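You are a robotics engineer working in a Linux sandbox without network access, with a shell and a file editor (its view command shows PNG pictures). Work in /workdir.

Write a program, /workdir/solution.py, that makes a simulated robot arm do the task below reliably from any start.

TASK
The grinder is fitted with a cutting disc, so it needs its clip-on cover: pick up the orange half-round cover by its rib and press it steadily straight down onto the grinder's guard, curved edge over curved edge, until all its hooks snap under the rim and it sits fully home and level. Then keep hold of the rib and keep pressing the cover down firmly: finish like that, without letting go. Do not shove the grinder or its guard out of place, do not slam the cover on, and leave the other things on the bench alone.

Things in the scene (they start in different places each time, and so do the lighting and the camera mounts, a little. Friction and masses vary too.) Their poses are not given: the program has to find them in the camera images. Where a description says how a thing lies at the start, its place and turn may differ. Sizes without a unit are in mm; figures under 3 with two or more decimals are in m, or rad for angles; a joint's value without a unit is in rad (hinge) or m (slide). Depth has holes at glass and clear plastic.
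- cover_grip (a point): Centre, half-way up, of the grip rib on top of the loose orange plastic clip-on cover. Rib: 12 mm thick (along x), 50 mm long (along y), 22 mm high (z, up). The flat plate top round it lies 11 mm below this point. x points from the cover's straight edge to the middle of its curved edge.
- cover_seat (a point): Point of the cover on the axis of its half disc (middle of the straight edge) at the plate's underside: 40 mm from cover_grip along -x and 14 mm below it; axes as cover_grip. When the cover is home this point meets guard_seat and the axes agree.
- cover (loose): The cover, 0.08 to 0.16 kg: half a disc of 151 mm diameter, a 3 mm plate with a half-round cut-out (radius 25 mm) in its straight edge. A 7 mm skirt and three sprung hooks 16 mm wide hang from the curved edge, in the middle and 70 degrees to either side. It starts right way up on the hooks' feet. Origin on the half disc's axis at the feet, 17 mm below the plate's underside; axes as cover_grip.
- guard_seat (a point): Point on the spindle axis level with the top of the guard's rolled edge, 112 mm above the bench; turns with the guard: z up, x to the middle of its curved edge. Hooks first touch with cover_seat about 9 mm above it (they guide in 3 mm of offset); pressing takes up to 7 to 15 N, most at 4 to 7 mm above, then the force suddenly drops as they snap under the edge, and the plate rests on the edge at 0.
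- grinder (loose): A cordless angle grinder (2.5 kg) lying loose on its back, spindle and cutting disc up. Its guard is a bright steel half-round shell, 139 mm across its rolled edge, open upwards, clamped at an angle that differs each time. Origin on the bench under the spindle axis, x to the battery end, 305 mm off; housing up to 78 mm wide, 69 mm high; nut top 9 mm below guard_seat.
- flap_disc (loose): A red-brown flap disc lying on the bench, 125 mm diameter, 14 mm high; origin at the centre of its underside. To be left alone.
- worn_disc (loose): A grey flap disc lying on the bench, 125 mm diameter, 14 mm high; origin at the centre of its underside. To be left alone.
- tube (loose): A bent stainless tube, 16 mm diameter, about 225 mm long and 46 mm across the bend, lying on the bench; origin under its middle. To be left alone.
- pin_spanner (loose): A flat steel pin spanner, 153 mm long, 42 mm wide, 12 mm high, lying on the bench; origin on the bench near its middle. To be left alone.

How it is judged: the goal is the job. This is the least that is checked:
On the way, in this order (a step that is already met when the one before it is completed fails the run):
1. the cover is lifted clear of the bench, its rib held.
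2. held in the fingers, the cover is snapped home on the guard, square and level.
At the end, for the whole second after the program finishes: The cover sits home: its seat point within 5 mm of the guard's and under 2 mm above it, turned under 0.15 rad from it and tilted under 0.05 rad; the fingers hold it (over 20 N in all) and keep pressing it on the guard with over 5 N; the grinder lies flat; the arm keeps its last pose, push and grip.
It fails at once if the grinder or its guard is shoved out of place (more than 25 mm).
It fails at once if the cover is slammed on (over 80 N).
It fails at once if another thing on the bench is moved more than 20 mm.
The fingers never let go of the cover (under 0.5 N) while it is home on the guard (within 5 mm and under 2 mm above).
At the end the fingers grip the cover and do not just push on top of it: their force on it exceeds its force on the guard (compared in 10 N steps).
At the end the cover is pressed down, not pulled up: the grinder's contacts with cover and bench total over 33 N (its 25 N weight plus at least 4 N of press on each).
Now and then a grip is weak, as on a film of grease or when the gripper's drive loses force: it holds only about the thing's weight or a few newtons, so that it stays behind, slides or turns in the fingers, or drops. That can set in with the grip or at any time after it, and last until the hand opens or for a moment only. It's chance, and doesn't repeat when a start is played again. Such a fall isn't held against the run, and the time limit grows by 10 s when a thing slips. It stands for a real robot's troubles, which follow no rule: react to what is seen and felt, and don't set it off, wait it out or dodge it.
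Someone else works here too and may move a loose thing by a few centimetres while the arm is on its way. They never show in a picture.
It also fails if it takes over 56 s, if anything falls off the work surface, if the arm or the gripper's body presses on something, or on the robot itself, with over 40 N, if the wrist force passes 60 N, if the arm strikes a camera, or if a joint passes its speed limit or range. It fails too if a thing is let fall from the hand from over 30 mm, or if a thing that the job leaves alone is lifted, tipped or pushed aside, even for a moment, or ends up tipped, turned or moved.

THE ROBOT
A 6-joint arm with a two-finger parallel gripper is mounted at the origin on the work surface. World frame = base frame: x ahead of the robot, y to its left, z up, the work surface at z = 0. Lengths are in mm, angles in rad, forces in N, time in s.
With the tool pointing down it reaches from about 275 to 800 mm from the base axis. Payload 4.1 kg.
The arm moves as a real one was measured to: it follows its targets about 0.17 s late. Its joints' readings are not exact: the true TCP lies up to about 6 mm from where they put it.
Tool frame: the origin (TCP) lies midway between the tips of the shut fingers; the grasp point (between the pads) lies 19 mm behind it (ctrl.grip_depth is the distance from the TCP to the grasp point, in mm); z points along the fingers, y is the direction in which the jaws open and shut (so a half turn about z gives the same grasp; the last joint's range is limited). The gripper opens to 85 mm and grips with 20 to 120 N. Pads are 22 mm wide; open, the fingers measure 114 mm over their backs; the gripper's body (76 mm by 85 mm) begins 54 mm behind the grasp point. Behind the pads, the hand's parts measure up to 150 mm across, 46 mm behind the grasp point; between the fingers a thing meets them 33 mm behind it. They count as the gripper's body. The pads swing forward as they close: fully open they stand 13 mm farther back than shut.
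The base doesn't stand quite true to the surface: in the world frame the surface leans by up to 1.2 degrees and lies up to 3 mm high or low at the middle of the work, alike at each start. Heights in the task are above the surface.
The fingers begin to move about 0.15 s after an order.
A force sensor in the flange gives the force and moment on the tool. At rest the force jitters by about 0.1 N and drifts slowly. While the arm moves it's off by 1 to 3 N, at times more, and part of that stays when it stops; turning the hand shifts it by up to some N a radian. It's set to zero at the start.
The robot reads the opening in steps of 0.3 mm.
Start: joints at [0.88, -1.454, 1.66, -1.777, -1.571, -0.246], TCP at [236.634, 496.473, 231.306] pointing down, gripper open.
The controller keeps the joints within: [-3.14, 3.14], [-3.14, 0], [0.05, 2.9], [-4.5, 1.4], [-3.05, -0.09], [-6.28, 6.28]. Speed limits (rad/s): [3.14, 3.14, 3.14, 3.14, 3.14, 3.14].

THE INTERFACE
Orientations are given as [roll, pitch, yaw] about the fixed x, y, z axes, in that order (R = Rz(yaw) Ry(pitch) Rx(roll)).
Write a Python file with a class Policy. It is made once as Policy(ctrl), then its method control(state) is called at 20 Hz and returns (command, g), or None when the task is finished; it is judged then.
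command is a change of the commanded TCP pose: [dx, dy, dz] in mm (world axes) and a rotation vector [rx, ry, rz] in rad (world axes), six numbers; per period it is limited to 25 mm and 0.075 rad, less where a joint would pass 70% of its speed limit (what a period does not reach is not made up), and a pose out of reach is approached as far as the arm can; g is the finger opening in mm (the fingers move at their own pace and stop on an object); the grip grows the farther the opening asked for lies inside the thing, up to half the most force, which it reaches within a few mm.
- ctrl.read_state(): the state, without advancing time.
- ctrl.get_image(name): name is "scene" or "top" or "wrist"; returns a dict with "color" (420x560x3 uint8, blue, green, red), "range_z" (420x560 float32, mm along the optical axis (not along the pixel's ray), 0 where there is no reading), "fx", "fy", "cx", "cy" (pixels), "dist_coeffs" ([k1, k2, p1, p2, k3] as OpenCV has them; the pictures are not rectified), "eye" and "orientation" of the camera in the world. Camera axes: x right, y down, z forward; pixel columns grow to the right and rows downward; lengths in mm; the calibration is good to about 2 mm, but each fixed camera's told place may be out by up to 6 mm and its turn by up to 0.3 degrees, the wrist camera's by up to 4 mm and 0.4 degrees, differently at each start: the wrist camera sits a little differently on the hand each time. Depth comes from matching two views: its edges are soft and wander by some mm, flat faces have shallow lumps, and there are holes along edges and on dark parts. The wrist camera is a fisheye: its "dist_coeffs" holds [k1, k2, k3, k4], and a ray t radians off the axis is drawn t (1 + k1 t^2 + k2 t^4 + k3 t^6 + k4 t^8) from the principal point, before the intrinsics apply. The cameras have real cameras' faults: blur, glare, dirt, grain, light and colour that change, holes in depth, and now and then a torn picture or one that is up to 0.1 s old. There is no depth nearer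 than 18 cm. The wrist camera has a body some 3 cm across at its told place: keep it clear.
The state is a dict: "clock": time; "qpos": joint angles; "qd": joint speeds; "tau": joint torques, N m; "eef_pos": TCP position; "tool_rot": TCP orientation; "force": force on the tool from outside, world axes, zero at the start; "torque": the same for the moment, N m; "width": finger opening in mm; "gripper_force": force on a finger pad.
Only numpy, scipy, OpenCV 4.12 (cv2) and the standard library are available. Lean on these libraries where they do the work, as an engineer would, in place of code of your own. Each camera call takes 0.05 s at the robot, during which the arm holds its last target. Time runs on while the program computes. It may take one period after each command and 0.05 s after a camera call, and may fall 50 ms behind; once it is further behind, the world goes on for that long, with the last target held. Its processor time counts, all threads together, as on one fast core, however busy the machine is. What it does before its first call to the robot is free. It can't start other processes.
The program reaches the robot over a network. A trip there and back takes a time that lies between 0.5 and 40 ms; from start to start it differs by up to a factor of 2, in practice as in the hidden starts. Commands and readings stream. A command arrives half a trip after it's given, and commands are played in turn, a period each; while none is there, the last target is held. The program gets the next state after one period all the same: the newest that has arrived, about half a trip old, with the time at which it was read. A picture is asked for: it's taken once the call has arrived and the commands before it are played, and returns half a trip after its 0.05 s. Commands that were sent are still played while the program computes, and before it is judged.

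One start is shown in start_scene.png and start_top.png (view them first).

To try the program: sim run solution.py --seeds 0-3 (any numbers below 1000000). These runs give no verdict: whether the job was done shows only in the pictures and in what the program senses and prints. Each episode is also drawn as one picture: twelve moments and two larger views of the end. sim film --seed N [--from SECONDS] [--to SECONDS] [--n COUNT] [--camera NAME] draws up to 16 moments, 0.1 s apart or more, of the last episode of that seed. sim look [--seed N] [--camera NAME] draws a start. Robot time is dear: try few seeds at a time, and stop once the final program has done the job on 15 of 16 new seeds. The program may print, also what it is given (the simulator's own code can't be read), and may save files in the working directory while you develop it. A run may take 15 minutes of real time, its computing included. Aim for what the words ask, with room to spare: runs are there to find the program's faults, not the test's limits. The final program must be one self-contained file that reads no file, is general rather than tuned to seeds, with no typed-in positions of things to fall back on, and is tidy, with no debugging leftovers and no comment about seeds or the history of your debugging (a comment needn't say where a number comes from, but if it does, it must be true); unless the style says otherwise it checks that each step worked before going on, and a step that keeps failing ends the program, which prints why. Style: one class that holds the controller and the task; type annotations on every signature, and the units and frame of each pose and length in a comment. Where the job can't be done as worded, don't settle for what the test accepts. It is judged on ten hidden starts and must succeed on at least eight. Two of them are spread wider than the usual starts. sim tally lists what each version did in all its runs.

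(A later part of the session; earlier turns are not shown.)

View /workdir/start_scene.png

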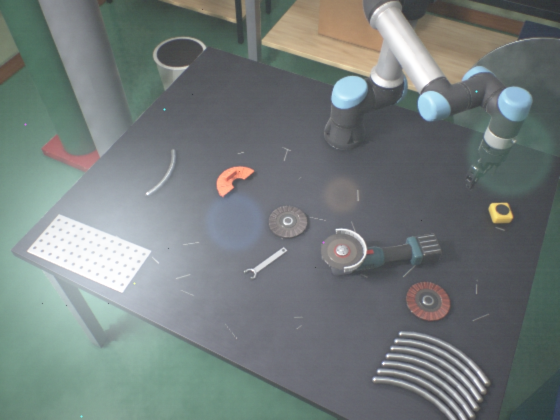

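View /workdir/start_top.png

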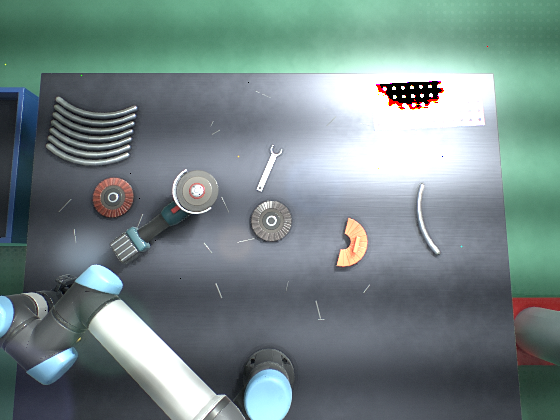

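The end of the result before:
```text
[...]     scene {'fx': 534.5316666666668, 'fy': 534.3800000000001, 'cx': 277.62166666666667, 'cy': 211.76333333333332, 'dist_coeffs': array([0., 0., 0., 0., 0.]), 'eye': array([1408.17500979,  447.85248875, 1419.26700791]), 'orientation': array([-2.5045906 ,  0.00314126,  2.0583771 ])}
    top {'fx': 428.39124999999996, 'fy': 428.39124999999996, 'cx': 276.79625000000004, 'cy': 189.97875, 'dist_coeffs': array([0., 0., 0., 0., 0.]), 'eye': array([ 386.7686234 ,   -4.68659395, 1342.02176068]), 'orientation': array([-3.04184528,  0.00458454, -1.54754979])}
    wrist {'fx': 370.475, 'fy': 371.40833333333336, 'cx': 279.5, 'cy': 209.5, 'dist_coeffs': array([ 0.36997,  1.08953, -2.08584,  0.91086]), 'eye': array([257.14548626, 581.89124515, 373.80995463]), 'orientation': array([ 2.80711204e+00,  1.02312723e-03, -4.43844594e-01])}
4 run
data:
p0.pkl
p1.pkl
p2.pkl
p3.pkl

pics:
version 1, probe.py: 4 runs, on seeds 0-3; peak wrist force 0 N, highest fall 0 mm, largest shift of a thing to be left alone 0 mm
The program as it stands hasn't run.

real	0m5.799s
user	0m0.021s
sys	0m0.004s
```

```bash
cd /workdir; cat > v.py <<'E'
import pickle,cv2,numpy as np
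from scipy.spatial.transform import Rotation as Ro
def cloud(im):
    h,w=im['range_z'].shape
    u,v=np.meshgrid(np.arange(w),np.arange(h))
    x=(u-im['cx'])/im['fx'];y=(v-im['cy'])/im['fy']
    z=im['range_z']
    R=Ro.from_euler('xyz',im['orientation']).as_matrix()
    return np.stack([x*z,y*z,z],-1)@R.T+im['eye']
rows=[]
for i in range(4):
    d=pickle.load(open(f'data/p{i}.pkl','rb'))
    P=cloud(d['top'])
    hz=cv2.applyColorMap(np.clip((P[...,2]+20)*1.7,0,255).astype(np.uint8),cv2.COLORMAP_TURBO); hz[d['top']['range_z']==0]=0
    rows.append(np.hstack([d['top']['color'],hz,d['wrist']['color']]))
cv2.imwrite('o.png',np.vstack(rows))
E
python3 v.py
```

View /workdir/o.png

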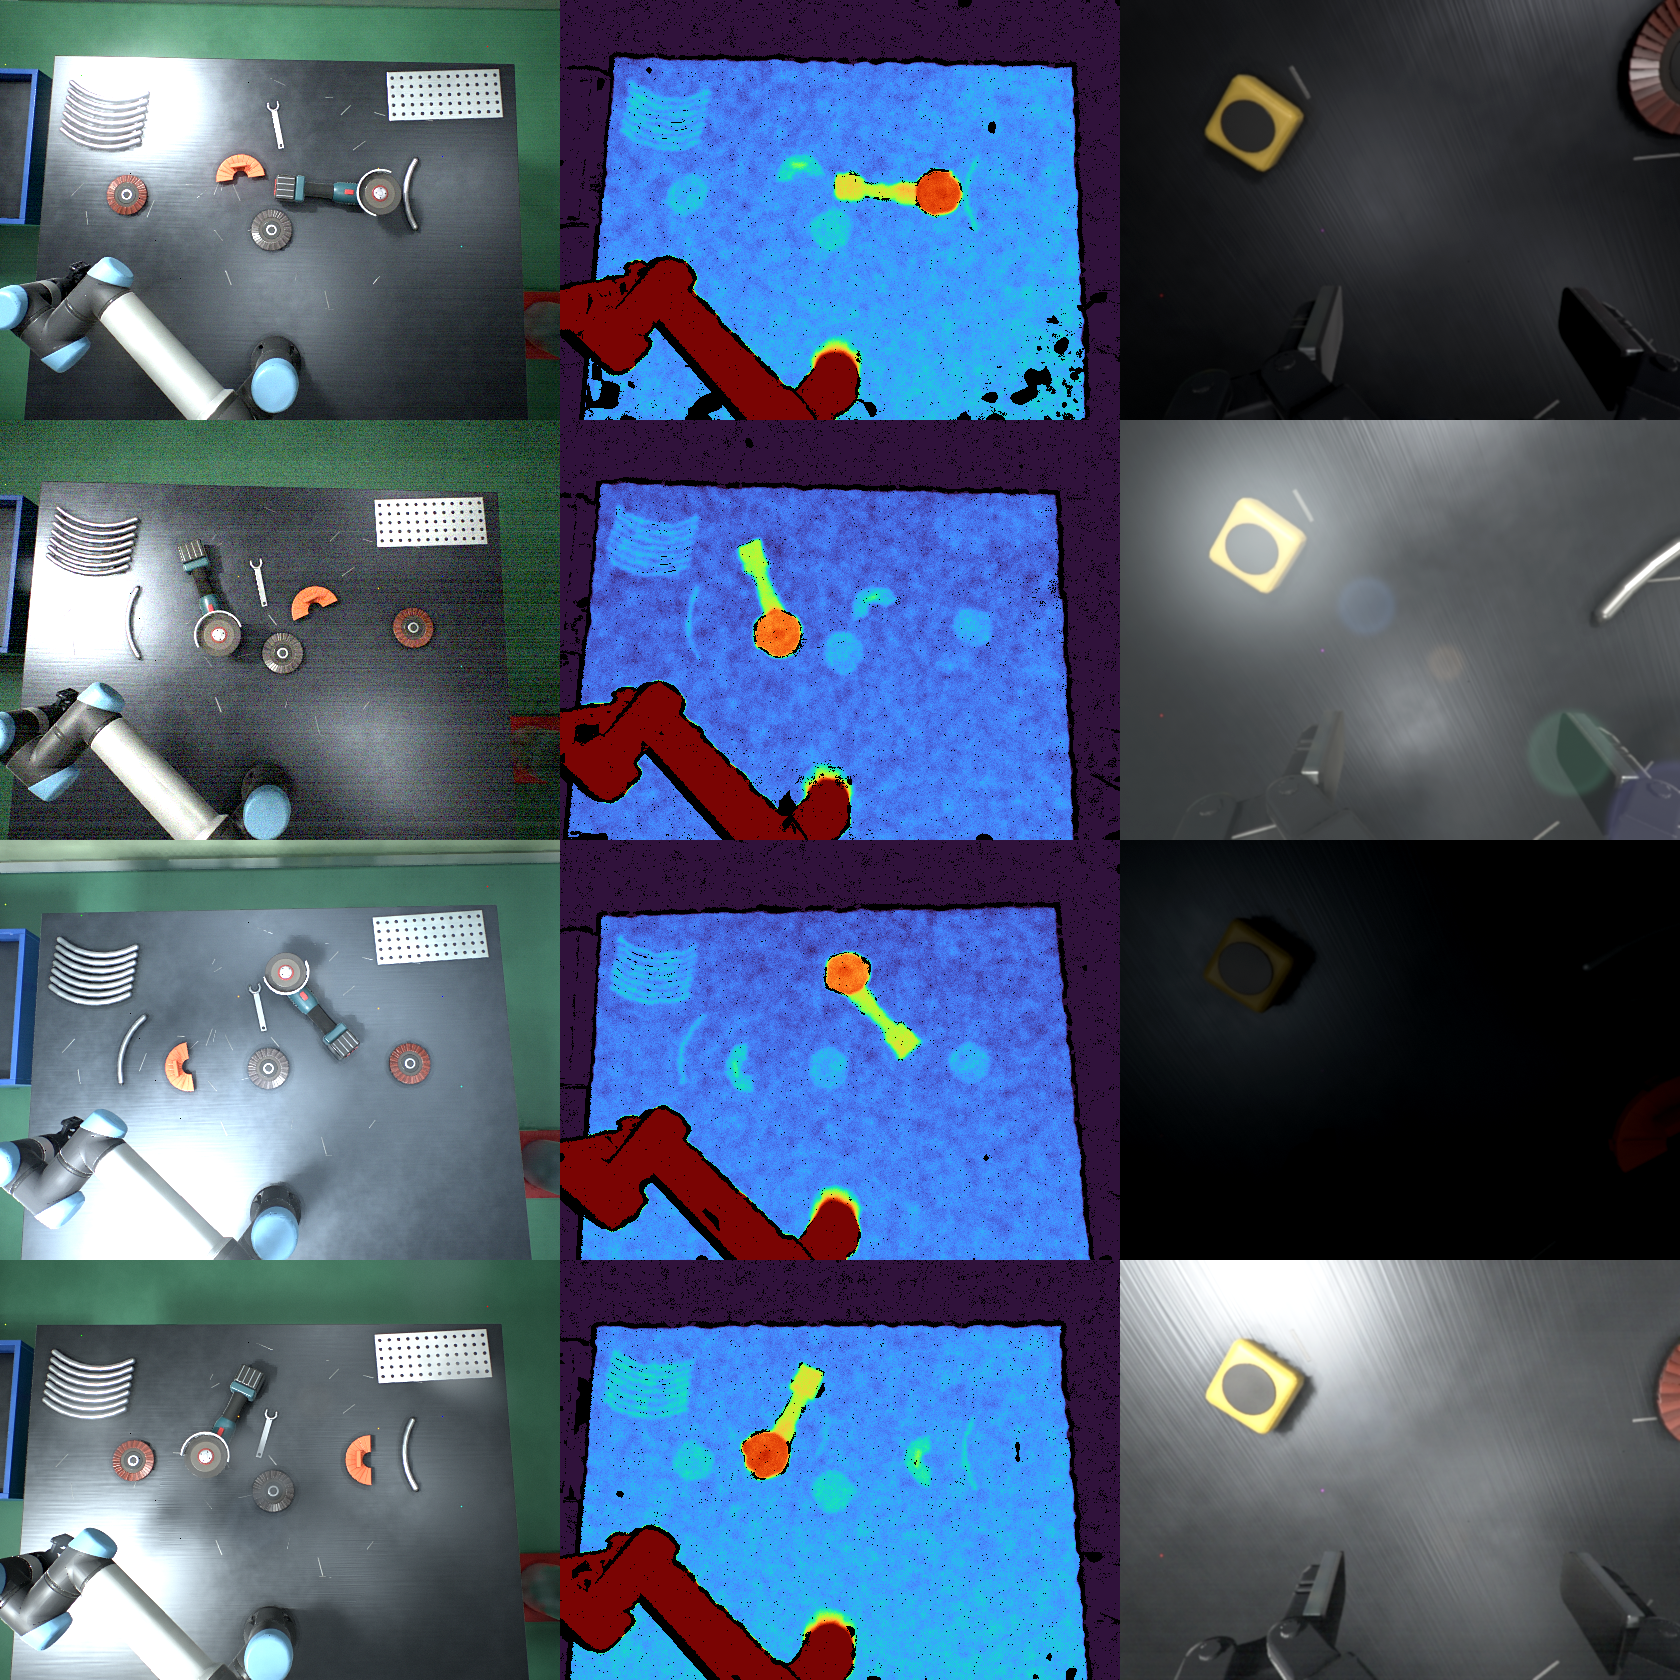

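```bash
cd /workdir; cat > probe2.py <<'E'
import numpy as np, pickle, os, cv2
from scipy.spatial.transform import Rotation as Ro
def cloud(im):
    h,w=im['range_z'].shape
    u,v=np.meshgrid(np.arange(w),np.arange(h))
    x=(u-im['cx'])/im['fx'];y=(v-im['cy'])/im['fy']
    z=im['range_z']
    R=Ro.from_euler('xyz',im['orientation']).as_matrix()
    return np.stack([x*z,y*z,z],-1)@R.T+im['eye']
def coarse(im):
    P=cloud(im); ok=(im['range_z']>0)&(P[...,0]>250)&(P[...,0]<850)&(abs(P[...,1])<550)
    m=ok&(abs(P[...,2])<30); Q=P[m][::7]
    k=np.ones(len(Q),bool)
    for t in (10,6,4):
        A=np.c_[Q[:,:2],np.ones(len(Q))]; pl=np.linalg.lstsq(A[k],Q[k,2],rcond=None)[0]; k=abs(A@pl-Q[:,2])<t
    H=P[...,2]-P[...,:2]@pl[:2]-pl[2]
    def big(m):
        n,l,s,_=cv2.connectedComponentsWithStats(m.astype(np.uint8)); return l==1+np.argmax(s[1:,4])
    head=big(ok&(H>88)&(H<130)); g=P[head].mean(0)
    body=big(ok&(H>35)&(H<130)); b=P[body].mean(0)-g
    c=im['color'].astype(float)
    o=big(ok&(c[...,2]-c[...,0]>70)&(H>12)&(c[...,2]>170)); Q=P[o][:,:2]; cc=Q.mean(0)
    w,V=np.linalg.eigh(np.cov(Q.T)); x=V[:,0]; y=V[:,1]
    if np.mean(((Q-cc)@x)*((Q-cc)@y)**2)>0: x=-x
    return pl,g,np.arctan2(b[1],b[0]),cc+x*5,np.arctan2(x[1],x[0])
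def wrap(a): return (a+np.pi)%(2*np.pi)-np.pi
class Policy:
    def __init__(s, ctrl):
        s.c=ctrl; s.gen=None; s.g=85; s.log=[]; s.ims=[]
    def control(s, st):
        s.st=st
        if s.gen is None:
            s.p=st['eef_pos'].copy(); s.yaw=st['tool_rot'][2]; s.gen=s.run()
        s.log.append((st,s.p.copy(),s.yaw))
        r=next(s.gen,None)
        if r is None:
            n=len([f for f in os.listdir('data') if f.startswith('q')])
            pickle.dump((s.ims,s.log),open(f'data/q{n}.pkl','wb'))
        return r
    def move(s,p,yaw,v=300,wait=8):
        p0=s.p.copy();y0=s.yaw
        n=int(max(np.linalg.norm(p-p0)/v,abs(yaw-y0)/0.9,0.3)*1.5*20)
        for i in range(1,n+1):
            t=i/n;t=t*t*(3-2*t)
            q=p0+(p-p0)*t;y=y0+(yaw-y0)*t
            d=np.r_[q-s.p,0,0,y-s.yaw]; s.p=q;s.yaw=y
            yield d,s.g
        for i in range(wait): yield np.zeros(6),s.g
    def snap(s,tag,cam='wrist'):
        im=s.c.get_image(cam); s.ims.append((tag,im,s.c.read_state())); return im
    def run(s):
        s.snap('scene','scene')
        pl,g,ga,c,ca=coarse(s.snap('top','top')); print(pl,g,ga,c,ca)
        def opt(a,ref): return ref+wrap(2*(a+np.pi/2-ref))/2
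        def X(y): return np.array([np.cos(y),np.sin(y),0])
        zc=pl@[*c,1]
        y=opt(ca,0.5)
        yg=y+wrap(ga-ca)
        yield from s.move(np.r_[c,170]-X(y)*0,y); s.snap('c170')
        yield from s.move(np.r_[c,110],y); s.snap('c110')
        s.g=45
        yield from s.move(np.r_[c,60],y); s.snap('c60')
        yield from s.move(np.r_[c,zc+27],y,v=80); s.snap('c27')
        s.g=0
        yield from s.move(s.p,y,wait=12); s.snap('grip'); print(s.st)
        yield from s.move(np.r_[c,190],y); s.snap('lift'); print(s.st)
        t=g[:2]+X(ga)[:2]*40
        yield from s.move(np.r_[t,220]-X(yg)*70,yg); s.snap('g220-70')
        yield from s.move(np.r_[t,160]-X(yg)*80,yg); s.snap('g160-80')
        yield from s.move(np.r_[t,190],yg); s.snap('g190')
        yield from s.move(np.r_[t,150],yg); s.snap('g150'); s.snap('top2','top')
        print(s.st)
E
time sim run probe2.py --seeds 0-2; cat > v2.py <<'E'
import pickle,cv2,numpy as np,sys
ims,log=pickle.load(open(f'data/{sys.argv[1]}.pkl','rb'))
t=[]
for tag,im,st in ims:
    if 'top' in tag or tag=='scene': continue
    c=im['color'].copy(); cv2.putText(c,tag,(5,20),0,.7,(0,255,0),2); t.append(c)
for tag,im,st in ims:
    if tag in('c170','g220-70'):
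        z=im['range_z']; hz=cv2.applyColorMap(np.clip((z-170)*1.2,0,255).astype(np.uint8),cv2.COLORMAP_TURBO); hz[z==0]=0; t.append(hz)
while len(t)%3: t.append(t[0]*0)
cv2.imwrite(f'o{sys.argv[1]}.png',np.vstack([np.hstack(t[i:i+3]) for i in range(0,len(t),3)]))
E
for i in 0 1 2; do python3 v2.py q$i; done
```

```text
seed 0: ran (17.57 s)
  peaks (forces smoothed over 0.04 s; joint_speed as a share of its limit): {'wrist_N': 3.59, 'joint_speed': 0.41}
  printed:
    [-9.05704882e-03  5.68733663e-06  1.52035220e+01] [520.84686736 180.51526832 104.74608567] -0.47324801592267146 [ 507.74051726 -262.2237337 ] 1.590827480198131
    {'clock': 8.3583, 'qpos': array([-0.713388, -1.204056,  1.890852, -2.258148, -1.570776, -0.733452]), 'qd': array([ 6.75322534e-04,  1.58850390e-04, -9.90397852e-05, -1.84511142e-04,
            1.85527222e-03,  4.53245256e-04]), 'tau': array([ 7.32164424e-02, -3.27950263e+01, -1.74879737e+01, -2.39107114e+00,
            1.66050809e-02,  1.01522516e-02]), 'eef_pos': array([ 507.86433998, -262.30347334,   37.8409574 ]), 'tool_rot': array([ 3.14123576e+00, -4.26399324e-04,  2.00640817e-02]), 'force': array([ 5.88239978, -4.59774552,  2.9092299 ]), 'torque': array([-0.04648048, -0.06116407, -0.05483456]), 'gripper_force': 60.33157467842102, 'width': 9.984}
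    {'clock': 9.575, 'qpos': array([-0.7134  , -1.378008,  1.68126 , -1.873812, -1.5708  , -0.733428]), 'qd': array([ 6.91472296e-04, -2.12237428e-03, -5.49671009e-03,  8.00500525e-03,
            1.26918473e-03,  8.76821500e-05]), 'tau': array([ 1.44449322e-01, -3.14753696e+01, -2.26898346e+01, -2.67436170e+00,
           -1.75092660e-02,  1.64602322e-02]), 'eef_pos': array([ 507.70916366, -262.18667104,  189.64159365]), 'tool_rot': array([-3.14143718e+00,  1.78022311e-04,  2.00280143e-02]), 'force': array([ 5.98432276, -5.7868871 , -2.58521533]), 'torque': array([-0.21433597, -0.21396708, -0.08588973]), 'gripper_force': 59.734527468681335, 'width': 9.984}
    {'clock': 16.1583, 'qpos': array([ 0.050484, -1.3269  ,  1.725072, -1.968492, -1.5708  ,  2.09454 ]), 'qd': array([ 0.00015462,  0.00155461,  0.00285291, -0.004498  ,  0.00023778,
            0.00041596]), 'tau': array([-8.95738046e-02, -3.31626806e+01, -2.23027137e+01, -2.63995789e+00,
           -1.37780524e-02, -3.06661515e-02]), 'eef_pos': array([556.35515192, 162.28085351, 149.98255875]), 'tool_rot': array([ 3.14118201e+00, -2.41403983e-04, -2.04405595e+00]), 'force': array([ -3.58888067, -14.87701808,  -1.57495233]), 'torque': array([-0.52465933,  0.11326039, -0.11995988]), 'gripper_force': 59.73130524158478, 'width': 9.984}
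seed 1: ran (15.7 s)
  peaks (forces smoothed over 0.04 s; joint_speed as a share of its limit): {'wrist_N': 2.42, 'joint_speed': 0.38}
  printed:
    [-1.16166505e-02  1.92690490e-03  7.42211130e+00] [695.61137387 -38.55944673  94.97940116] -2.4599786420835286 [433.73231537 304.52108243] 1.6091191505807625
    {'clock': 6.225, 'qpos': array([ 0.356496, -1.27308 ,  2.018352, -2.316516, -1.570836,  0.318192]), 'qd': array([-5.72866099e-04, -5.00865029e-05,  1.72413845e-04,  2.23435084e-04,
            1.07857173e-04, -8.40590988e-05]), 'tau': array([-6.89896461e-02, -2.98688670e+01, -1.69803933e+01, -2.30043952e+00,
            8.87603369e-03, -1.82531826e-04]), 'eef_pos': array([433.8651882 , 304.55360726,  30.10524638]), 'tool_rot': array([-3.14149028e+00, -4.37612929e-04,  3.83039687e-02]), 'force': array([-5.43417639, -0.37355542,  2.63014258]), 'torque': array([-0.02169866, -0.04261112, -0.05598603]), 'gripper_force': 62.673200368881226, 'width': 10.296}
    {'clock': 7.475, 'qpos': array([ 0.356508, -1.475292,  1.7943  , -1.88964 , -1.5708  ,  0.31818 ]), 'qd': array([-2.62634898e-04, -1.63666247e-03, -4.99928546e-03,  7.51837777e-03,
           -1.34730789e-06,  1.04055722e-04]), 'tau': array([-2.17763967e-01, -2.66600603e+01, -2.24894988e+01, -2.63693720e+00,
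            1.97815482e-03, -4.28831865e-02]), 'eef_pos': array([433.70072633, 304.50942839, 189.70590738]), 'tool_rot': array([3.14153776e+00, 1.54929515e-04, 3.83279960e-02]), 'force': array([-5.87654369, -0.25571629, -1.12496521]), 'torque': array([-0.00468965,  0.03057727, -0.02569824]), 'gripper_force': 62.33517408370972, 'width': 10.296}
    {'clock': 14.2917, 'qpos': array([-0.297744, -1.12812 ,  1.448976, -1.891236, -1.570788, -2.550156]), 'qd': array([-0.00017339,  0.00051695,  0.00127846, -0.00279917, -0.00146954,
           -0.00021561]), 'tau': array([ 6.98448845e-02, -4.21056116e+01, -2.27115065e+01, -2.60775690e+00,
            1.33957328e-02, -1.29510699e-02]), 'eef_pos': array([664.47237535, -63.73440787, 149.96342687]), 'tool_rot': array([-3.14136744e+00, -3.50252380e-04,  2.25241196e+00]), 'force': array([ 2.59008343,  6.49952364, -0.51883806]), 'torque': array([ 0.0227933 , -0.01814247, -0.07296748]), 'gripper_force': 62.2713840007782, 'width': 10.296}
seed 2: ran (15.19 s, 0.11 s of it while the program computed)
  peaks (forces smoothed over 0.04 s; joint_speed as a share of its limit): {'wrist_N': 2.41, 'joint_speed': 0.32}; upsets: ['cover was moved 19 mm at 3.1 s']
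  printed:
    [-5.17321991e-03 -1.97913003e-03  2.76892456e+00] [465.32108017 151.57540363  95.63486211] 0.3499705674374656 [ 583.45259019 -126.11074508] 0.4209979853631611
    {'clock': 8.1083, 'qpos': array([-0.439284, -1.137768,  1.823616, -2.257104, -1.57074 , -2.43102 ]), 'qd': array([ 4.95614185e-04, -2.09338296e-04,  1.30280137e-04,  8.91749815e-04,
            2.37579497e-05, -8.00200427e-04]), 'tau': array([ 6.90609954e-02, -3.63691435e+01, -1.76692787e+01, -2.30198631e+00,
           -1.27869195e-02, -8.17309487e-02]), 'eef_pos': array([ 583.58156393, -126.15446929,   27.15298016]), 'tool_rot': array([3.14125013e+00, 3.11686827e-04, 1.99173596e+00]), 'force': array([0.52690126, 1.60030687, 1.67556174]), 'torque': array([ 0.00806658, -0.08717036, -0.05875216]), 'gripper_force': 62.99868106842041, 'width': 10.607999999999999}
    {'clock': 9.3667, 'qpos': array([-0.439284, -1.318968,  1.6074  , -1.859064, -1.570776, -2.43108 ]), 'qd': array([ 0.00084305, -0.00125252, -0.00472867,  0.0077461 ,  0.00071289,
            0.00052281]), 'tau': array([ 9.65407968e-02, -3.38809000e+01, -2.26654625e+01, -2.67853862e+00,
           -2.19158860e-02, -2.04055256e-02]), 'eef_pos': array([ 583.42777091, -126.09307591,  189.67427531]), 'tool_rot': array([-3.14150088e+00, -1.37821840e-04,  1.99179599e+00]), 'force': array([-0.05844225,  1.21427171, -1.88017631]), 'torque': array([-0.02086041,  0.00720637, -0.00030733]), 'gripper_force': 62.6026725769043, 'width': 10.607999999999999}
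    {'clock': 13.7167, 'qpos': array([ 0.061632, -1.441656,  1.864896, -1.993668, -1.570776, -1.859136]), 'qd': array([-2.91772408e-04,  1.90821244e-03,  3.13406142e-03, -5.04162672e-03,
           -7.25164530e-05, -1.87942928e-04]), 'tau': array([-1.46925112e-01, -2.76044448e+01, -2.19756962e+01, -2.64118357e+00,
            9.40689579e-03, -1.58015856e-02]), 'eef_pos': array([502.81661039, 165.28936214, 150.02324571]), 'tool_rot': array([-3.14124531e+00, -1.24225362e-04,  1.92076797e+00]), 'force': array([ 0.72258228,  1.28107627, -1.10777618]), 'torque': array([-0.00228602, -0.00028011,  0.02457075]), 'gripper_force': 62.61675238609314, 'width': 10.607999999999999}
seed 0 drawn, picture: /workdir/pics/film_7_0.png
seed 1 drawn, picture: /workdir/pics/film_7_1.png
seed 2 drawn, picture: /workdir/pics/film_7_2.png
3 run

real	0m27.540s
user	0m0.042s
sys	0m0.012s
```

View /workdir/oq0.png

View /workdir/oq1.png

View /workdir/oq2.png

View /workdir/pics/film_7_0.png

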